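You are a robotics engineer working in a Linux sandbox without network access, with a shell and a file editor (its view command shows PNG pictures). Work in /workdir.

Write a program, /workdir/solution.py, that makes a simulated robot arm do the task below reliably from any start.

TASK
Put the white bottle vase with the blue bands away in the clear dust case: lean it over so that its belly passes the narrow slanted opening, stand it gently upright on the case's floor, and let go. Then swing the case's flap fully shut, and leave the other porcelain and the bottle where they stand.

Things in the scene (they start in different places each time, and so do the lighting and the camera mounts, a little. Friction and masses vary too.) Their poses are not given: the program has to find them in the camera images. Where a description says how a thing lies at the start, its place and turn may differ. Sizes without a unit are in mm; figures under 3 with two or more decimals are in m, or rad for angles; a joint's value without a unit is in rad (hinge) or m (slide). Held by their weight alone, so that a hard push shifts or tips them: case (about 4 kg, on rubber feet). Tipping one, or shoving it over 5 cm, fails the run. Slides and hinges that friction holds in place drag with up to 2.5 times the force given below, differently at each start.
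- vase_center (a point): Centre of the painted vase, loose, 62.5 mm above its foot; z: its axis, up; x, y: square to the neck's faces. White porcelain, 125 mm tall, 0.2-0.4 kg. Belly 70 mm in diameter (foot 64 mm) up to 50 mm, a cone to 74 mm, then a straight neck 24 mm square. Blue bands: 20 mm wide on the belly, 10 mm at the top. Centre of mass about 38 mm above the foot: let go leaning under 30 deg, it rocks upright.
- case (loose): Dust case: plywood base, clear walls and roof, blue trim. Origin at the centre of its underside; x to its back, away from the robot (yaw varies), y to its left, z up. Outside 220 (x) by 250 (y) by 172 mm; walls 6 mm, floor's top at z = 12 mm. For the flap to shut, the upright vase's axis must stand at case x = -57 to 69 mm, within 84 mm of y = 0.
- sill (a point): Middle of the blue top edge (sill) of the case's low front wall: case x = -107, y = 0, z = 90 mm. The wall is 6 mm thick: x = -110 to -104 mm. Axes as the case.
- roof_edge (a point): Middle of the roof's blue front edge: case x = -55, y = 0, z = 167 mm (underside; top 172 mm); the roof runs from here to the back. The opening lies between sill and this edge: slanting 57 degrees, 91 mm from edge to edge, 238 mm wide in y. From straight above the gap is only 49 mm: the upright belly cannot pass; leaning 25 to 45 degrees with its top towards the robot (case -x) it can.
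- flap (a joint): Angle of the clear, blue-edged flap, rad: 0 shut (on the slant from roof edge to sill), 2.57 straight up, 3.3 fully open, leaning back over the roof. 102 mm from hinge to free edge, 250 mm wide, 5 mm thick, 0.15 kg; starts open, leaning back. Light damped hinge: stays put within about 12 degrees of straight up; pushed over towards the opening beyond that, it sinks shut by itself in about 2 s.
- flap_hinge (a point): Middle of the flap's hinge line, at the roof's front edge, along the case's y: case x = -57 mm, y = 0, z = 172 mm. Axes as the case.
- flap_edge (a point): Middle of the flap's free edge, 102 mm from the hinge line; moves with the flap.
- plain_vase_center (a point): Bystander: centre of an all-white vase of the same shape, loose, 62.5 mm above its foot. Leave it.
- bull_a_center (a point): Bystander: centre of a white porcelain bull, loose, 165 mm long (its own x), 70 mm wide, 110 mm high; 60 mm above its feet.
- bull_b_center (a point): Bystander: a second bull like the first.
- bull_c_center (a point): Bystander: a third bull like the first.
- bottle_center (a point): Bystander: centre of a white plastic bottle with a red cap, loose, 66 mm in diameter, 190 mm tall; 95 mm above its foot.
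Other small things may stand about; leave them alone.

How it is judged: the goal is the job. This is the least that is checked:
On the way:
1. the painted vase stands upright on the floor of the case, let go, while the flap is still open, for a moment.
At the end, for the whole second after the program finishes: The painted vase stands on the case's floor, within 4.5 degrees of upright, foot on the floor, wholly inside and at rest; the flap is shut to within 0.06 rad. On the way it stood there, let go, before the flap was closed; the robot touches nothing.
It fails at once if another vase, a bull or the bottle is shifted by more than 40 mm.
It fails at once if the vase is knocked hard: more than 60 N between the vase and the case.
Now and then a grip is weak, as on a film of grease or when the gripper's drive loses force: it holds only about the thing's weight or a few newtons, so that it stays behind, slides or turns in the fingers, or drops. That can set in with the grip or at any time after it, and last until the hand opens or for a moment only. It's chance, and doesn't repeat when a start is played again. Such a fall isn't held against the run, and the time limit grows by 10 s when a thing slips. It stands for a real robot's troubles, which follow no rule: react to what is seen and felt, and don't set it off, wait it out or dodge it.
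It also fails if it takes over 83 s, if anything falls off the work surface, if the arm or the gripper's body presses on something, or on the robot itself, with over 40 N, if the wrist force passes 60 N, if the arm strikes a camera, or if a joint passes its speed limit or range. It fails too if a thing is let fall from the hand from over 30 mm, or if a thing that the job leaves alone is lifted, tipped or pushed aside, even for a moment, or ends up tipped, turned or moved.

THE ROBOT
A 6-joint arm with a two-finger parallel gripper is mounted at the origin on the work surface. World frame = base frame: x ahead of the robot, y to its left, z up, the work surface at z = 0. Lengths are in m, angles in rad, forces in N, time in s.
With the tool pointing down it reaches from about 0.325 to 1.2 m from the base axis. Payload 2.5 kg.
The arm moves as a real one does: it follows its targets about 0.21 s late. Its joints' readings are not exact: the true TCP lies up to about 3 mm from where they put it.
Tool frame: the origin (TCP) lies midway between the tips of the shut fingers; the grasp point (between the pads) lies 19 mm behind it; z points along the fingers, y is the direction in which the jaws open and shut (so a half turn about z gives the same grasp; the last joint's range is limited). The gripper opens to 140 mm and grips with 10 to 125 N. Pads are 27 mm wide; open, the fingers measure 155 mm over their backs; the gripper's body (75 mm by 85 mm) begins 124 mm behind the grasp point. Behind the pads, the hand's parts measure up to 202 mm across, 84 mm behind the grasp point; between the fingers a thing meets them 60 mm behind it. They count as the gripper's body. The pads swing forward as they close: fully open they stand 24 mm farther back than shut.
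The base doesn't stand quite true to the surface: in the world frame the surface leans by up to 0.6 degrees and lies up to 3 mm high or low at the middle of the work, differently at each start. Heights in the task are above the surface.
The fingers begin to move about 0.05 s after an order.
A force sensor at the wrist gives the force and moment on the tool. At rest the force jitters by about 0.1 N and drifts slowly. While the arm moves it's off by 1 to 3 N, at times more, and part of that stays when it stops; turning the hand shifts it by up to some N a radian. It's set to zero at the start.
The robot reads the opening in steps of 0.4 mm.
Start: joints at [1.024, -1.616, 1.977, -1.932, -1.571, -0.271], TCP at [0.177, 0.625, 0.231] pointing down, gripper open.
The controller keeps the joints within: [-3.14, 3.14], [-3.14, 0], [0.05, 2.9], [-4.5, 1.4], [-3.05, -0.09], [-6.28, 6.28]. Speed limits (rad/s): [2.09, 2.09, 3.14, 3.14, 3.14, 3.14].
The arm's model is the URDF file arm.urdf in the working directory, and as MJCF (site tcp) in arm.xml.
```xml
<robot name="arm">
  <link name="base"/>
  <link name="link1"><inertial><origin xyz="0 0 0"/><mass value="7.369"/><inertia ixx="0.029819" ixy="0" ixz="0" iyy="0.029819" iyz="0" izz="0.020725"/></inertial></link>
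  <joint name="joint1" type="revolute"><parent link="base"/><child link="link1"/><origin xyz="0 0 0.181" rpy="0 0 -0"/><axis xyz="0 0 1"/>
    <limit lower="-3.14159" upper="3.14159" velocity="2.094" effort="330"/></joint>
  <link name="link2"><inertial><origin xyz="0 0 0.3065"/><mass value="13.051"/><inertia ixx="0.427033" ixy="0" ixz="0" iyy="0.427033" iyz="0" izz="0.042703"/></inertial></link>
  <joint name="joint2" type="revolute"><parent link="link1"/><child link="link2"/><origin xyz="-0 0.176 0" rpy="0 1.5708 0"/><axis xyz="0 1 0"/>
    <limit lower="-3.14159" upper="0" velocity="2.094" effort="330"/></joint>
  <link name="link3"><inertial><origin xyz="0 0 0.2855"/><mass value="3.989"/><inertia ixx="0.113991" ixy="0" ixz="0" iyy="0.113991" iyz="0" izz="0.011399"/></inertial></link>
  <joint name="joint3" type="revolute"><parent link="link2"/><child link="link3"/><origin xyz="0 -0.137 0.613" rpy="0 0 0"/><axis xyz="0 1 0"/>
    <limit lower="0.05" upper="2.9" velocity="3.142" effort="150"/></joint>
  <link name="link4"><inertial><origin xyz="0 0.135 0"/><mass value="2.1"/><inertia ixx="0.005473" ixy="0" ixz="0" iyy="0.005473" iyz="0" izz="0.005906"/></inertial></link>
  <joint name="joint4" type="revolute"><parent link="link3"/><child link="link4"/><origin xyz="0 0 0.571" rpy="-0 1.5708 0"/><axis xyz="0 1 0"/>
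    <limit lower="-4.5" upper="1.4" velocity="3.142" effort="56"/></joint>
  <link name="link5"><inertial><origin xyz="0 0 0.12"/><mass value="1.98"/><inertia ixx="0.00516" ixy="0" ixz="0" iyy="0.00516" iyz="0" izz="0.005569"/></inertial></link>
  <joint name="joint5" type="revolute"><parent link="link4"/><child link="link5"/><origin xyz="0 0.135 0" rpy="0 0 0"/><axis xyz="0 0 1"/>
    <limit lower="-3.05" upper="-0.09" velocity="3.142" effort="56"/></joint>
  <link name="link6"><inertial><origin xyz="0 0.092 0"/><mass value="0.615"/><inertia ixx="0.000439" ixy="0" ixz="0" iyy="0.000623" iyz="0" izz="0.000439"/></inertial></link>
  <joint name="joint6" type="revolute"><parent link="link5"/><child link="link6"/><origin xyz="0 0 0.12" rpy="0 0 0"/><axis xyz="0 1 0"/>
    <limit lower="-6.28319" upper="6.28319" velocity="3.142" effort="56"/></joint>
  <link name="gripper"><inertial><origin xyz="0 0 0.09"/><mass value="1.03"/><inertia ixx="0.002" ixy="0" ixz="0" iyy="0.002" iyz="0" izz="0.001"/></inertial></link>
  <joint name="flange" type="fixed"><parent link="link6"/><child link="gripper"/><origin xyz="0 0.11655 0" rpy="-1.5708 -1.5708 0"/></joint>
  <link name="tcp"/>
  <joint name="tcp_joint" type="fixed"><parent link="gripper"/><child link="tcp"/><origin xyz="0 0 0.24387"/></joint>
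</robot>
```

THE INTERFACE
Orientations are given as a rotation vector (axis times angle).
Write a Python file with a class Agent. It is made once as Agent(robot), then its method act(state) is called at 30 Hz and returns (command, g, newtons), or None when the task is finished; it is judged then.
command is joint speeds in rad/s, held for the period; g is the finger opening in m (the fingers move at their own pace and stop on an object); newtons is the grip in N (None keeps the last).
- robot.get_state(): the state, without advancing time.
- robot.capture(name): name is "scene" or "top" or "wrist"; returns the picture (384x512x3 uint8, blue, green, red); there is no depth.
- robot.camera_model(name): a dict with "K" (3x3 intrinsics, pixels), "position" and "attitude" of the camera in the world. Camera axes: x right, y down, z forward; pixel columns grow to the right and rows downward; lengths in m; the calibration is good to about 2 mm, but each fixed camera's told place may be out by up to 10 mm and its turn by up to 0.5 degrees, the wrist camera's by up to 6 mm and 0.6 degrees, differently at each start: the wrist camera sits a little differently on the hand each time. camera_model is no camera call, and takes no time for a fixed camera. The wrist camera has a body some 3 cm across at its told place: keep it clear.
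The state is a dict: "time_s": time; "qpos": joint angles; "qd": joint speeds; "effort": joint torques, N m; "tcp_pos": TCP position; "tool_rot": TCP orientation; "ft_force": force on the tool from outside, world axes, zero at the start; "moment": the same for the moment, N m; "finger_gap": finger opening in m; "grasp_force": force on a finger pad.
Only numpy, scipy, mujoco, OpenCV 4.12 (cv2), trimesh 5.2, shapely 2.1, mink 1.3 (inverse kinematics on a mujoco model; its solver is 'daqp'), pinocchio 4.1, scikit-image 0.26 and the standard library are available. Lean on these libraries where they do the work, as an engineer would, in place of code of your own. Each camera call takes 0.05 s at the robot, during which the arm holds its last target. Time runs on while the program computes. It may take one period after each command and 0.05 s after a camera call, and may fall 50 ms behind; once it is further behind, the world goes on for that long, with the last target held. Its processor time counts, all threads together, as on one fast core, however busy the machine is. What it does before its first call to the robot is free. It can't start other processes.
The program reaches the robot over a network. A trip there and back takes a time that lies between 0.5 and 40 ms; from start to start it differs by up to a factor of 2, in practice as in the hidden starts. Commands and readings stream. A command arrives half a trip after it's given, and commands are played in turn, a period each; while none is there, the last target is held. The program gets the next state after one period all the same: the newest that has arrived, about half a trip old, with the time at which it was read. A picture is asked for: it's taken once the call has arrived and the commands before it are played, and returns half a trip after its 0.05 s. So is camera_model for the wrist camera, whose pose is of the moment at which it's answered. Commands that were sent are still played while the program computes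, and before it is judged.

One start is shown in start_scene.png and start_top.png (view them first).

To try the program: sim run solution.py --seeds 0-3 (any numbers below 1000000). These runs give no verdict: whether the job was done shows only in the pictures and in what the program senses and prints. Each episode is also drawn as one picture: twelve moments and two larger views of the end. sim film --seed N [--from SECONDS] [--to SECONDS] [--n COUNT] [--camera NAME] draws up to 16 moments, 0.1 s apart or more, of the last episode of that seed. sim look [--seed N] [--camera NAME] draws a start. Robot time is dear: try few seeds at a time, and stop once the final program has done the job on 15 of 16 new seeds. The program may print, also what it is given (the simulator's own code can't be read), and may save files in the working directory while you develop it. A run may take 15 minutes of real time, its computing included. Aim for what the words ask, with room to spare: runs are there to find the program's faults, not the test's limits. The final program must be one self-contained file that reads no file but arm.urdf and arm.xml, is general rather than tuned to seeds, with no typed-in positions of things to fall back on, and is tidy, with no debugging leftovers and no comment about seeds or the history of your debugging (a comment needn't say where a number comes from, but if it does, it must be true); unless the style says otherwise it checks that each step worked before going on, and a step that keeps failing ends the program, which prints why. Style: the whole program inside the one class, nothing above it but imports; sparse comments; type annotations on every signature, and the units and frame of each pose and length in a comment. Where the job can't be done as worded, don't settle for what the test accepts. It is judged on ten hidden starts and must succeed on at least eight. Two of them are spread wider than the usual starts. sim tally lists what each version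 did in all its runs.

View /workdir/start_scene.png

View /workdir/start_top.png

```bash
cd /workdir; ls -la; cat arm.xml; sim --help; sim run --help; sim film --help; sim look --help; nproc; python3 --version
```

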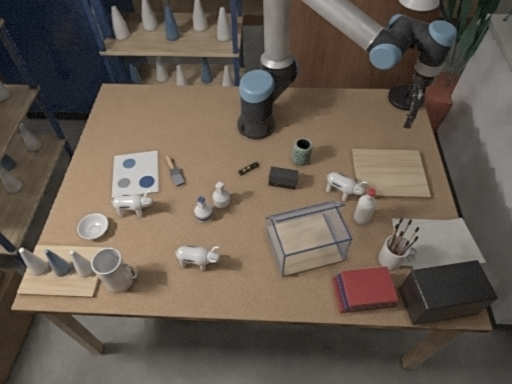

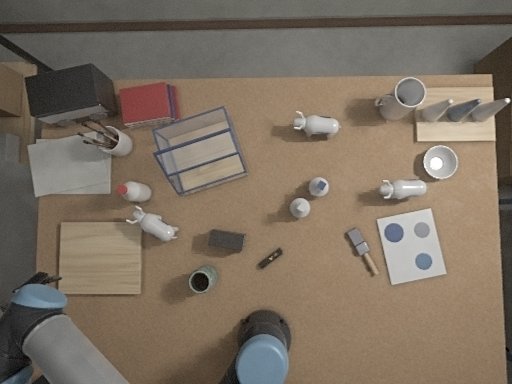

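```text
total 552
drwxr-xr-x  3 agent agent   4096 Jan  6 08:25 .
drwxr-xr-x 23 root  root    4096 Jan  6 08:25 ..
-rw-r--r--  1 agent agent   2862 Jan  1  1970 arm.urdf
-rw-r--r--  1 agent agent   1916 Jan  1  1970 arm.xml
drwxr-xr-x  2 agent agent   4096 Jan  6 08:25 pics
-rw-r--r--  1 agent agent 271582 Jan  1  1970 start_scene.png
-rw-r--r--  1 agent agent 267791 Jan  1  1970 start_top.png
<mujoco model="arm">
  <compiler angle="radian" eulerseq="XYZ"/>
  <worldbody>
    <body name="link1" pos="0 0 0.181" euler="0 0 -0">
      <joint name="joint1" axis="0 0 1" range="-3.14159 3.14159" armature="7.39"/>
      <inertial pos="0 0 0" mass="7.369" fullinertia="0.029819 0.029819 0.020725 0 0 0"/>
      <body name="link2" pos="-0 0.176 0" euler="0 1.5708 0">
        <joint name="joint2" axis="0 1 0" range="-3.14159 0" armature="7.4"/>
        <inertial pos="0 0 0.3065" mass="13.051" fullinertia="0.427033 0.427033 0.042703 0 0 0"/>
        <body name="link3" pos="0 -0.137 0.613" euler="0 0 0">
          <joint name="joint3" axis="0 1 0" range="0.05 2.9" armature="2.78"/>
          <inertial pos="0 0 0.2855" mass="3.989" fullinertia="0.113991 0.113991 0.011399 0 0 0"/>
          <body name="link4" pos="0 0 0.571" euler="-0 1.5708 0">
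            <joint name="joint4" axis="0 1 0" range="-4.5 1.4" armature="0.849"/>
            <inertial pos="0 0.135 0" mass="2.1" fullinertia="0.005473 0.005473 0.005906 0 0 0"/>
            <body name="link5" pos="0 0.135 0" euler="0 0 0">
              <joint name="joint5" axis="0 0 1" range="-3.05 -0.09" armature="0.84"/>
              <inertial pos="0 0 0.12" mass="1.98" fullinertia="0.00516 0.00516 0.005569 0 0 0"/>
              <body name="link6" pos="0 0 0.12" euler="0 0 0">
                <joint name="joint6" axis="0 1 0" range="-6.28319 6.28319" armature="0.833"/>
                <inertial pos="0 0.092 0" mass="0.615" fullinertia="0.000439 0.000623 0.000439 0 0 0"/>
                <body name="gripper" pos="0 0.11655 0" euler="-1.5708 -1.5708 0">
                  <inertial pos="0 0 0.090" mass="1.03" diaginertia="0.002 0.002 0.001"/>
                  <site name="tcp" pos="0 0 0.24387"/>
                </body>
              </body>
            </body>
          </body>
        </body>
      </body>
    </body>
  </worldbody>
</mujoco>usage: sim [-h] {run,look,film,tally} ...

positional arguments:
  {run,look,film,tally}

options:
  -h, --help            show this help message and exit
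usage: sim run [-h] [--seeds SEEDS] [--film] program

positional arguments:
  program

options:
  -h, --help     show this help message and exit
  --seeds SEEDS
  --film
usage: sim film [-h] [--seed SEED] [--from START] [--to STOP] [--n N]
                [--camera CAMERA]

options:
  -h, --help       show this help message and exit
  --seed SEED
  --from START
  --to STOP
  --n N
  --camera CAMERA
usage: sim look [-h] [--seed SEED] [--camera CAMERA]

options:
  -h, --help       show this help message and exit
  --seed SEED
  --camera CAMERA
4
Python 3.13.15
```

```bash
cd /workdir; for s in 0 1 2 3 4 5; do sim look --seed $s --camera top; done; sim look --seed 0 --camera wrist; sim look --seed 0; ls pics; sim tally
```

```text
picture: /workdir/pics/look_1.png
picture: /workdir/pics/look_2.png
picture: /workdir/pics/look_3.png
picture: /workdir/pics/look_4.png
picture: /workdir/pics/look_5.png
picture: /workdir/pics/look_6.png
picture: /workdir/pics/look_7.png
picture: /workdir/pics/look_8.png
look_1.png
look_2.png
look_3.png
look_4.png
look_5.png
look_6.png
look_7.png
look_8.png
no runs yet
```

```bash
cd /workdir; python3 -c "
import cv2,numpy as np
ims=[cv2.imread(f'pics/look_{i}.png') for i in range(1,9)]
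print([i.shape for i in ims])
ims=[cv2.resize(i,(768,576)) for i in ims]
cv2.imwrite('m.png',np.vstack([np.hstack(ims[i:i+2]) for i in (0,2,4,6)]))"
```

View /workdir/m.png

```text
[(384, 512, 3), (384, 512, 3), (384, 512, 3), (384, 512, 3), (384, 512, 3), (384, 512, 3), (384, 512, 3), (384, 512, 3)]
```

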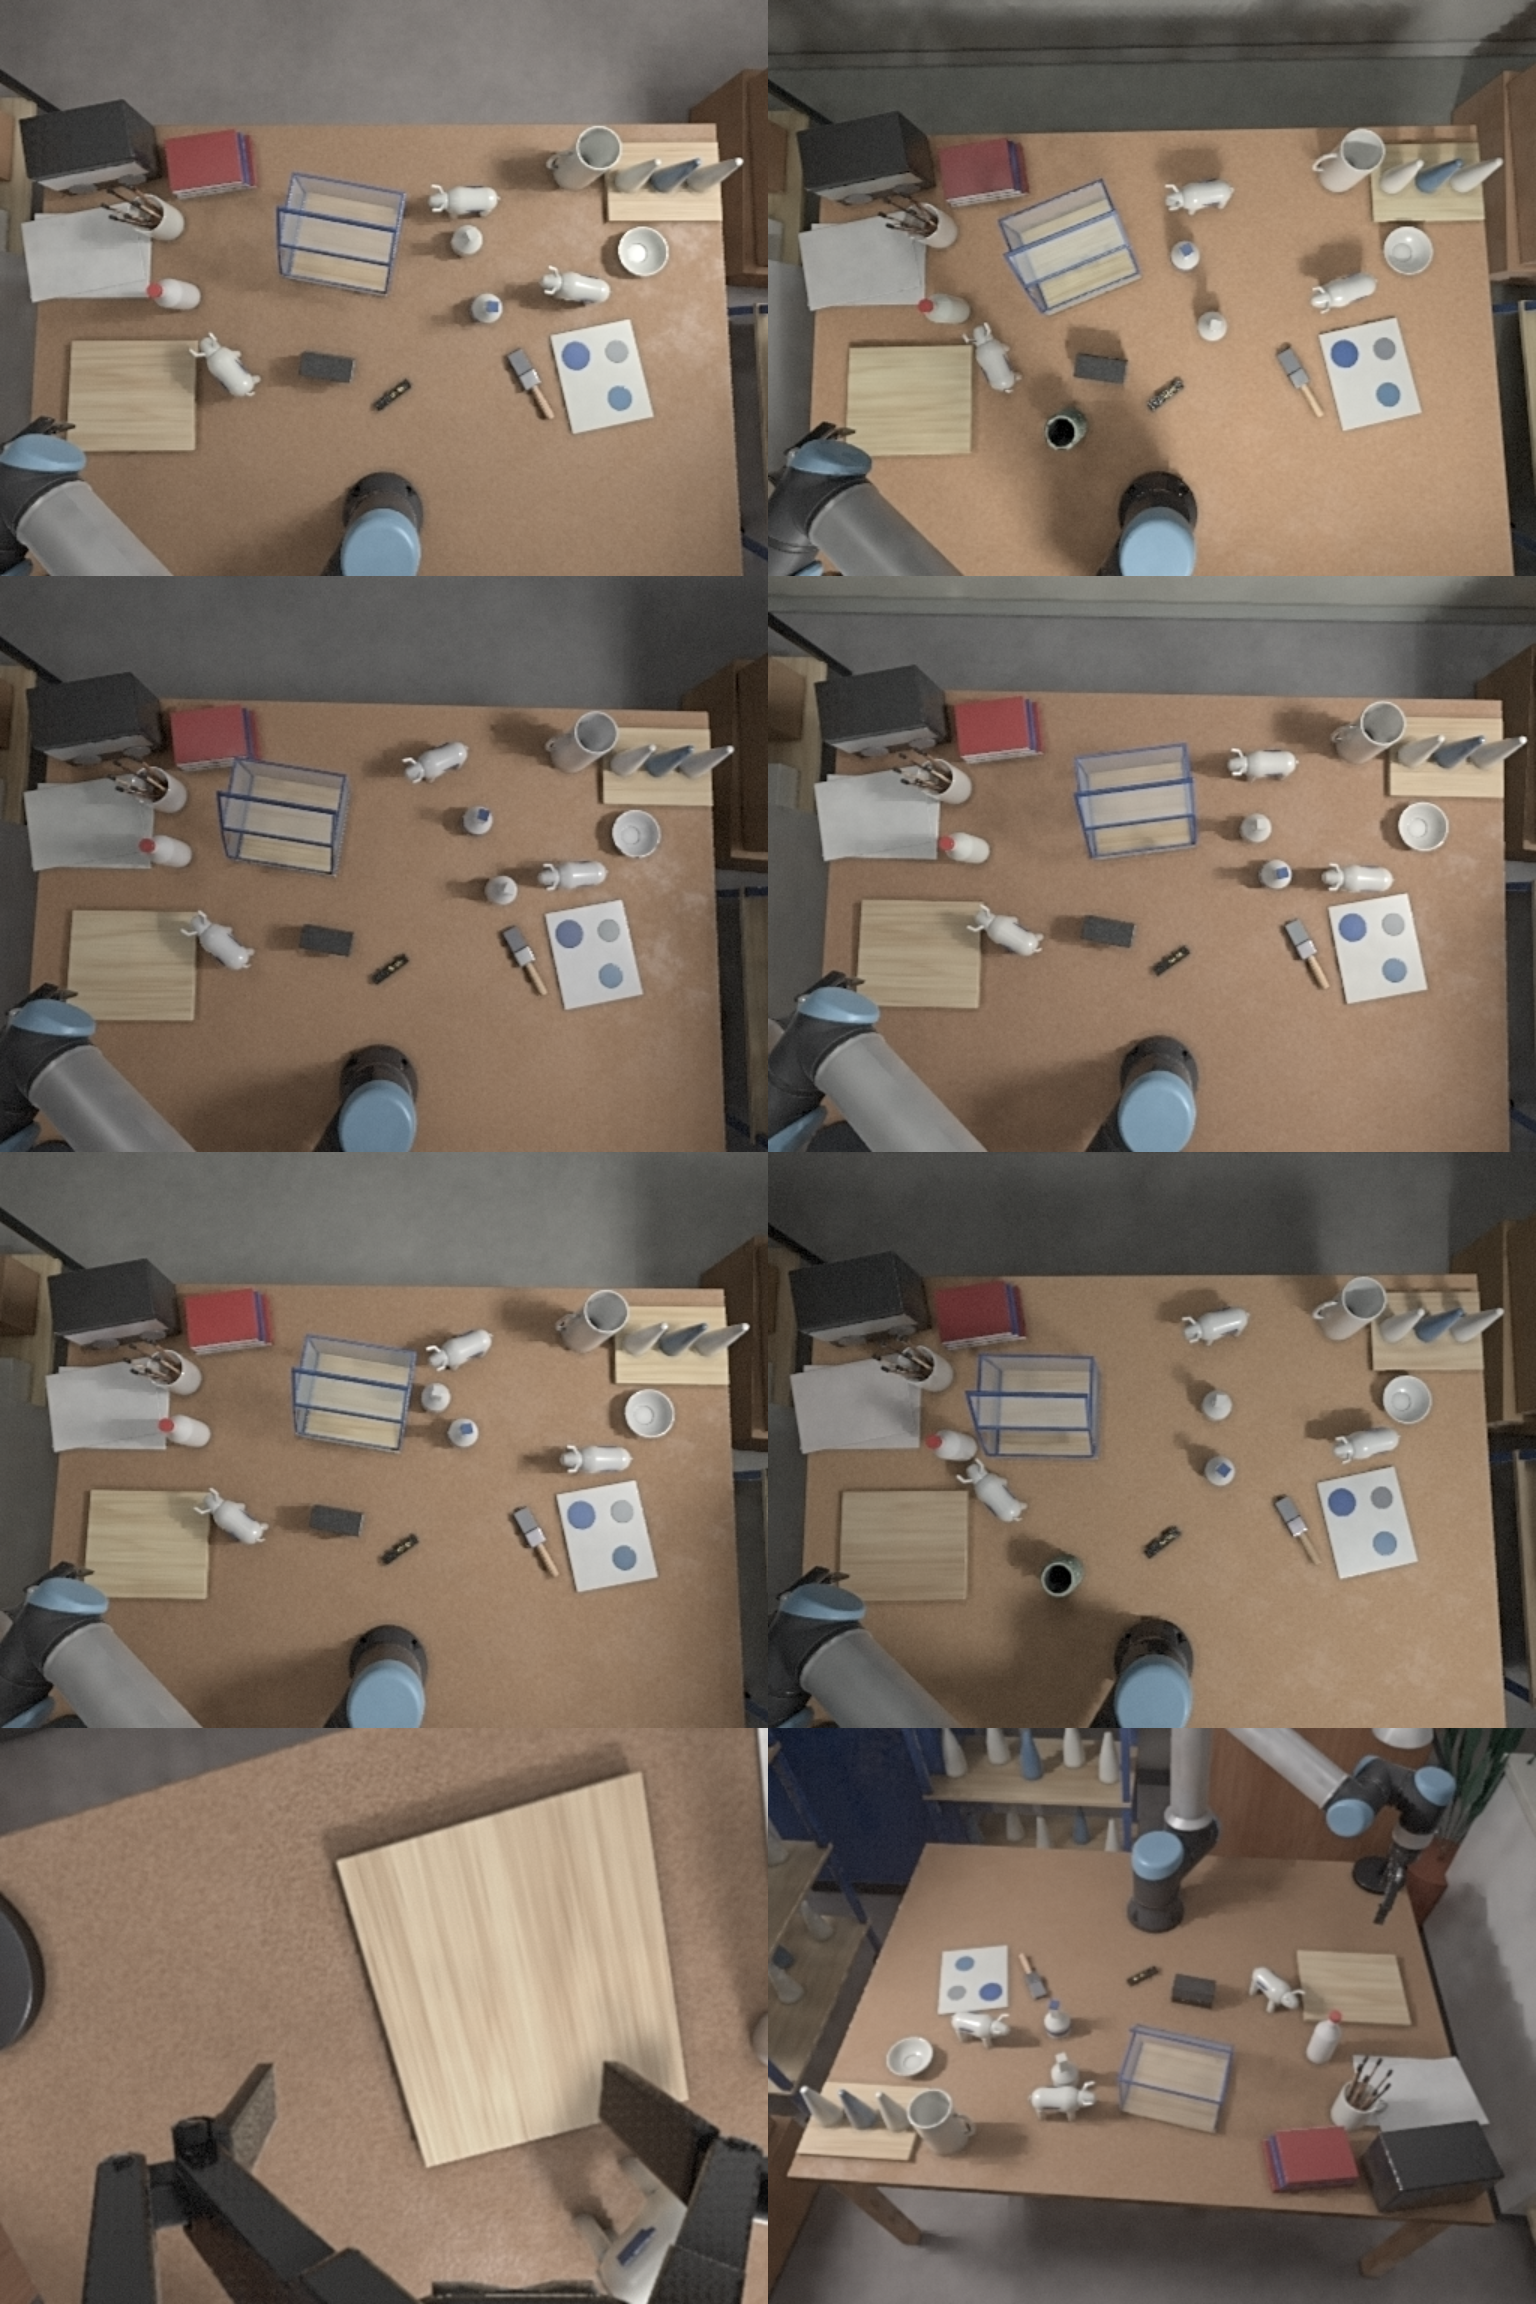

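```bash
mkdir -p /workdir/dev/d; cd /workdir; cat > dev/probe0.py <<'E'
import numpy as np, pickle, time, os
from scipy.spatial.transform import Rotation as R
class Agent:
    def __init__(s,robot):
        s.r=robot
    def act(s,st):
        out={'st':st}
        for n in ('top','scene','wrist'):
            m=s.r.camera_model(n); out[n]=(s.r.capture(n),m); print(n,m)
        print(st)
        Rt=R.from_rotvec(st['tool_rot']); m=out['wrist'][1]
        print(Rt.inv().apply(np.array(m['position'])-st['tcp_pos']),(Rt.inv()*R.from_rotvec(m['attitude'])).as_matrix())
        pickle.dump(out,open(f'/workdir/dev/d/p0_{time.time_ns()}.pkl','wb'))
        return None
E
sim run dev/probe0.py --seeds 0-1; ls dev/d
```

```text
seed 0: ran (1.46 s)
  peaks (forces smoothed over 0.04 s; joint_speed as a share of its limit): {'wrist_N': 0.04, 'joint_speed': 0.0}
  printed:
    top {'K': array([[353.46933688,   0.        , 260.85321651],
           [  0.        , 353.46933688, 190.67293353],
           [  0.        ,   0.        ,   1.        ]]), 'position': array([ 0.43082167, -0.02497577,  1.31009254]), 'attitude': array([-2.16339745,  2.18592421, -0.09234663])}
    scene {'K': array([[403.09795864,   0.        , 249.88316568],
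           [  0.        , 403.09795864, 189.34159527],
           [  0.        ,   0.        ,   1.        ]]), 'position': array([1.42335465, 0.03617764, 1.44413552]), 'attitude': array([-1.80484092, -1.92729388,  0.6057025 ])}
    wrist {'K': array([[326.23362482,   0.        , 255.20582313],
           [  0.        , 326.23362482, 190.22943122],
           [  0.        ,   0.        ,   1.        ]]), 'position': array([0.17732125, 0.70792359, 0.45537506]), 'attitude': array([ 2.87922385, -0.40086918, -0.04740861])}
    {'time_s': 0.0, 'qpos': array([ 1.02399831, -1.61630068,  1.97740303, -1.93189939, -1.57080008,
           -0.27100433]), 'qd': array([ 0.00196124, -0.00111442, -0.00389955, -0.00154302, -0.00312339,
           -0.00035781]), 'effort': array([ 4.49062104e-02, -4.05050616e+01, -4.46370740e+01, -4.28422469e+00,
           -1.43922697e-02,  1.12643801e-02]), 'tcp_pos': array([0.1770143 , 0.62544508, 0.23121198]), 'tool_rot': array([2.50571123e+00, 1.89499217e+00, 3.19554972e-06]), 'ft_force': array([0., 0., 0.]), 'moment': array([-2.79766816e-05, -3.93640848e-04,  2.38117443e-04]), 'grasp_force': 0.0, 'finger_gap': 0.139944}
    [ 0.0794451  -0.02216358 -0.22416319] [[-8.67196126e-04 -9.72173135e-01 -2.34261912e-01]
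     [ 9.99999614e-01 -8.75572297e-04 -6.82480846e-05]
     [-1.38764286e-04 -2.34261881e-01  9.72173519e-01]]
seed 1: ran (1.46 s)
  peaks (forces smoothed over 0.04 s; joint_speed as a share of its limit): {'wrist_N': 0.03, 'joint_speed': 0.0}
  printed:
    top {'K': array([[353.46933688,   0.        , 260.85321651],
           [  0.        , 353.46933688, 190.67293353],
           [  0.        ,   0.        ,   1.        ]]), 'position': array([ 0.41912345, -0.00487445,  1.32611686]), 'attitude': array([-2.15145211,  2.19539478, -0.09395175])}
    scene {'K': array([[403.09795864,   0.        , 249.88316568],
           [  0.        , 403.09795864, 189.34159527],
           [  0.        ,   0.        ,   1.        ]]), 'position': array([1.43917376, 0.02473346, 1.39143438]), 'attitude': array([-1.82345552, -1.88757034,  0.61573108])}
    wrist {'K': array([[326.23362482,   0.        , 255.20582313],
           [  0.        , 326.23362482, 190.22943122],
           [  0.        ,   0.        ,   1.        ]]), 'position': array([0.1773228 , 0.70792296, 0.45537673]), 'attitude': array([ 2.8792238 , -0.40086885, -0.0474084 ])}
    {'time_s': 0.0, 'qpos': array([ 1.02400032, -1.61629882,  1.97740025, -1.93190134, -1.57079947,
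           -0.27099905]), 'qd': array([-0.00067843,  0.00069462, -0.0035436 , -0.00037513,  0.00431081,
            0.00314453]), 'effort': array([-4.16663777e-01, -3.97808783e+01, -4.47888713e+01, -4.30219421e+00,
            7.91582723e-03,  2.61841779e-02]), 'tcp_pos': array([0.17701409, 0.62544757, 0.23121288]), 'tool_rot': array([2.50571564e+00, 1.89498904e+00, 7.06240618e-06]), 'ft_force': array([0., 0., 0.]), 'moment': array([0.00456252, 0.00304151, 0.00171921]), 'grasp_force': 0.0, 'finger_gap': 0.139944}
    [ 0.07944317 -0.02216125 -0.22416374] [[-8.63682934e-04 -9.72172429e-01 -2.34264853e-01]
     [ 9.99999617e-01 -8.72145110e-04 -6.74756508e-05]
     [-1.38714979e-04 -2.34264822e-01  9.72172811e-01]]
2 run
p0_1799224080490042396.pkl
p0_1799224080717213997.pkl
```

```bash
cd /workdir; cat > dev/probe1.py <<'E'
import numpy as np, pickle, time, os, mujoco
from scipy.spatial.transform import Rotation as R
class Agent:
    def __init__(s,robot):
        s.r=robot; s.m=mujoco.MjModel.from_xml_path('arm.xml'); s.d=mujoco.MjData(s.m); s.gen=None; s.g=.14; s.out=[]
    def ik(s,p,Rm,q):
        q=q.copy()
        for i in range(200):
            s.d.qpos[:]=q; mujoco.mj_kinematics(s.m,s.d); mujoco.mj_comPos(s.m,s.d)
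            J=np.zeros((6,6)); mujoco.mj_jacSite(s.m,s.d,J[:3],J[3:],0)
            e=np.r_[p-s.d.site_xpos[0],R.from_matrix(Rm@s.d.site_xmat[0].reshape(3,3).T).as_rotvec()]
            if np.linalg.norm(e)<1e-7: break
            dq=np.linalg.solve(J.T@J+1e-5*np.eye(6),J.T@e); q+=dq*min(1,.2/np.abs(dq).max())
        return q
    def go(s,p,yaw,tilt,T=2):
        Rm=(R.from_euler('z',yaw,degrees=True)*R.from_euler('y',180-tilt,degrees=True)*R.from_euler('z',180,degrees=True)).as_matrix()
        q1=s.ik(np.array(p),Rm,s.q); q0=s.q.copy(); n=int(T*30); print(q1.round(2))
        for i in range(1,n+1):
            u=i/n; q=q0+(q1-q0)*(10*u**3-15*u**4+6*u**5); v=(q-s.q)*30; s.q=q; yield v
        for i in range(25):
            yield np.zeros(6)
            if i%4==0: print('  ',i,np.abs(s.st['qpos']-s.q).max().round(5),s.st['ft_force'].round(2),s.st['moment'].round(3))
    def snap(s,names=('wrist',)):
        for n in names: s.out.append((n,s.r.capture(n),s.r.camera_model(n),s.st))
    def run(s):
        s.q=s.st['qpos'].copy()
        s.snap(('top','scene','wrist'))
        yield from s.go([.3,.5,.4],0,0)
        yield from s.go([.55,.1,.35],0,0); s.snap()
        s.g=.06
        yield from s.go([.55,.1,.30],0,15); s.snap()
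        s.g=.024
        yield from s.go([.60,.1,.28],0,35); s.snap(('top','scene','wrist'))
        s.g=0
        yield from s.go([.58,-.15,.3],0,0); s.snap()
        s.g=.14
        yield from s.go([.58,-.15,.22],0,15); s.snap()
        yield from s.go([.6,-.2,.22],-60,35); s.snap()
        s.g=.024
        yield from s.go([.7,-.2,.5],-90,85,3); s.snap(('top','scene','wrist'))
        pickle.dump(s.out,open(f'/workdir/dev/d/p1_{time.time_ns()}.pkl','wb'))
    def act(s,st):
        s.st=st
        if s.gen is None: s.gen=s.run()
        v=next(s.gen,None)
        return None if v is None else (v,s.g,40)
E
sim run dev/probe1.py --seeds 1; python3 -c "
import pickle,glob,cv2,numpy as np
o=pickle.load(open(sorted(glob.glob('dev/d/p1*'))[-1],'rb'))
ims=[cv2.resize(x[1],(1024,768),interpolation=cv2.INTER_CUBIC) for x in o]
print([x[0] for x in o])
w=[i for i,x in zip(ims,o) if x[0]=='wrist'][1:7]
cv2.imwrite('m.png',np.vstack([np.hstack(w[i:i+2]) for i in (0,2,4)]))
w=[i for i,x in zip(ims,o) if x[0]!='wrist']
cv2.imwrite('m2.png',np.vstack([np.hstack(w[i:i+2]) for i in (0,2,4)]))
"
```

View /workdir/m.png

View /workdir/m2.png

```text
seed 1: ran (25.72 s)
  peaks (forces smoothed over 0.04 s; joint_speed as a share of its limit): {'wrist_N': 1.11, 'joint_speed': 0.38}
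  printed:
    [ 0.73 -1.79  1.82 -1.6  -1.57  0.73]
       0 0.01259 [-1.17  0.4  -0.16] [-0.038 -0.001 -0.005]
       4 0.00376 [-1.56  0.13  0.06] [-0.01   0.005 -0.007]
       8 0.00106 [-1.65  0.3  -0.13] [-0.003  0.01  -0.004]
       12 0.00029 [-1.64  0.41 -0.21] [-0.001  0.012 -0.005]
       16 8e-05 [-1.67  0.21 -0.23] [0.001 0.01  0.   ]
       20 3e-05 [-1.74  0.4  -0.37] [ 0.002  0.019 -0.001]
       24 1e-05 [-1.7   0.3  -0.17] [ 0.008  0.009 -0.001]
    [-0.14 -1.83  1.94 -1.68 -1.57 -0.14]
       0 0.01089 [-1.5  -0.66  0.03] [-0.087 -0.005 -0.005]
       4 0.00325 [-1.51 -0.22  0.18] [-0.031 -0.003 -0.008]
       8 0.00092 [-1.68  0.19  0.07] [-0.005  0.008 -0.004]
       12 0.00025 [-1.54  0.24  0.01] [-0.002 -0.001  0.   ]
       16 7e-05 [-1.45  0.24  0.18] [0.009 0.007 0.002]
       20 2e-05 [-1.61  0.19  0.17] [0.004 0.008 0.001]
       24 0.0 [-1.54  0.12  0.25] [ 0.006  0.007 -0.007]
    [-0.17 -1.97  2.2  -2.06 -1.53 -0.16]
       0 0.00472 [-2.04 -0.08 -0.16] [ 0.005  0.625 -0.012]
       4 0.00141 [-1.75  0.14 -0.15] [ 0.006  0.62  -0.004]
       8 0.0004 [-1.52  0.03 -0.05] [ 0.007  0.617 -0.008]
       12 0.00011 [-1.8  -0.   -0.06] [ 0.002  0.621 -0.011]
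       16 3e-05 [-1.6   0.07 -0.12] [ 0.008  0.616 -0.011]
       20 1e-05 [-1.7   0.05 -0.04] [ 0.008  0.616 -0.006]
       24 1e-05 [-1.72  0.06 -0.07] [ 0.006  0.615 -0.013]
    [-0.19 -2.    2.42 -2.59 -1.46 -0.16]
       0 0.00674 [-2.18  0.12 -0.71] [ 0.011  1.36  -0.008]
       4 0.00202 [-1.92  0.19 -0.49] [ 0.01   1.364 -0.005]
       8 0.00057 [-1.9   0.09 -0.62] [ 0.006  1.359 -0.013]
       12 0.00016 [-1.91  0.1  -0.56] [ 0.015  1.361 -0.009]
       16 5e-05 [-1.94  0.06 -0.77] [ 0.006  1.359 -0.009]
       20 1e-05 [-1.94  0.03 -0.66] [ 0.013  1.366 -0.008]
       24 0.0 [-1.95  0.1  -0.66] [ 0.009  1.361 -0.008]
    [-0.55 -1.74  1.96 -1.79 -1.57 -0.55]
       0 0.01009 [-1.25 -0.59 -0.19] [-0.048  0.022 -0.002]
       4 0.00302 [-1.62  0.18 -0.11] [-0.016  0.015  0.004]
       8 0.00092 [-1.57  0.07  0.09] [-0.001  0.011 -0.004]
       12 0.00023 [-1.45  0.29  0.01] [ 0.008  0.01  -0.003]
       16 6e-05 [-1.51  0.11 -0.07] [ 0.003  0.006 -0.003]
       20 2e-05 [-1.61  0.3  -0.09] [ 0.009  0.018 -0.005]
       24 0.0 [-1.54  0.25 -0.04] [ 0.007  0.011 -0.   ]
    [-0.65 -1.84  2.25 -2.19 -1.41 -0.63]
       0 0.0051 [-1.8   0.01 -0.05] [ 0.008  0.622 -0.008]
       4 0.00152 [-1.97  0.03 -0.24] [ 0.01   0.61  -0.007]
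       8 0.00043 [-1.81  0.01 -0.12] [ 0.007  0.615 -0.008]
       12 0.00012 [-1.92 -0.01 -0.13] [ 0.009  0.611 -0.006]
       16 4e-05 [-1.96  0.08 -0.19] [ 0.005  0.604 -0.014]
       20 1e-05 [-1.82  0.07  0.01] [ 0.008  0.609 -0.012]
       24 1e-05 [-1.77  0.05 -0.1 ] [ 0.005  0.611 -0.008]
    [-0.4  -1.75  2.36 -2.69 -1.92  0.55]
       0 0.01495 [-2.2   1.85 -0.78] [ 1.183  0.657 -0.036]
       4 0.00447 [-2.58  1.56 -0.62] [ 1.182  0.663 -0.041]
       8 0.00126 [-2.43  1.55 -0.72] [ 1.178  0.66  -0.044]
       12 0.00035 [-2.45  1.54 -0.81] [ 1.177  0.66  -0.046]
       16 9e-05 [-2.39  1.64 -0.78] [ 1.183  0.663 -0.045]
       20 3e-05 [-2.47  1.56 -0.83] [ 1.181  0.661 -0.049]
       24 1e-05 [-2.45  1.47 -0.74] [ 1.181  0.657 -0.04 ]
    [-0.02 -1.43  1.95 -2.33 -3.05  1.33]
       0 0.00548 [-1.61  2.28 -1.58] [ 2.337 -0.067 -0.032]
       4 0.00281 [-1.79  2.36 -1.65] [ 2.346 -0.062 -0.04 ]
       8 0.00204 [-1.78  2.3  -1.85] [ 2.349 -0.065 -0.039]
       12 0.00198 [-1.82  2.31 -1.73] [ 2.354 -0.066 -0.044]
       16 0.00198 [-1.73  2.4  -1.72] [ 2.346 -0.057 -0.044]
       20 0.00197 [-1.71  2.22 -1.73] [ 2.344 -0.06  -0.048]
       24 0.00197 [-1.82  2.2  -1.82] [ 2.35  -0.061 -0.044]
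seed 1 drawn, picture: /workdir/pics/film_3_1.png
1 run
['top', 'scene', 'wrist', 'wrist', 'wrist', 'top', 'scene', 'wrist', 'wrist', 'wrist', 'wrist', 'top', 'scene', 'wrist']
```

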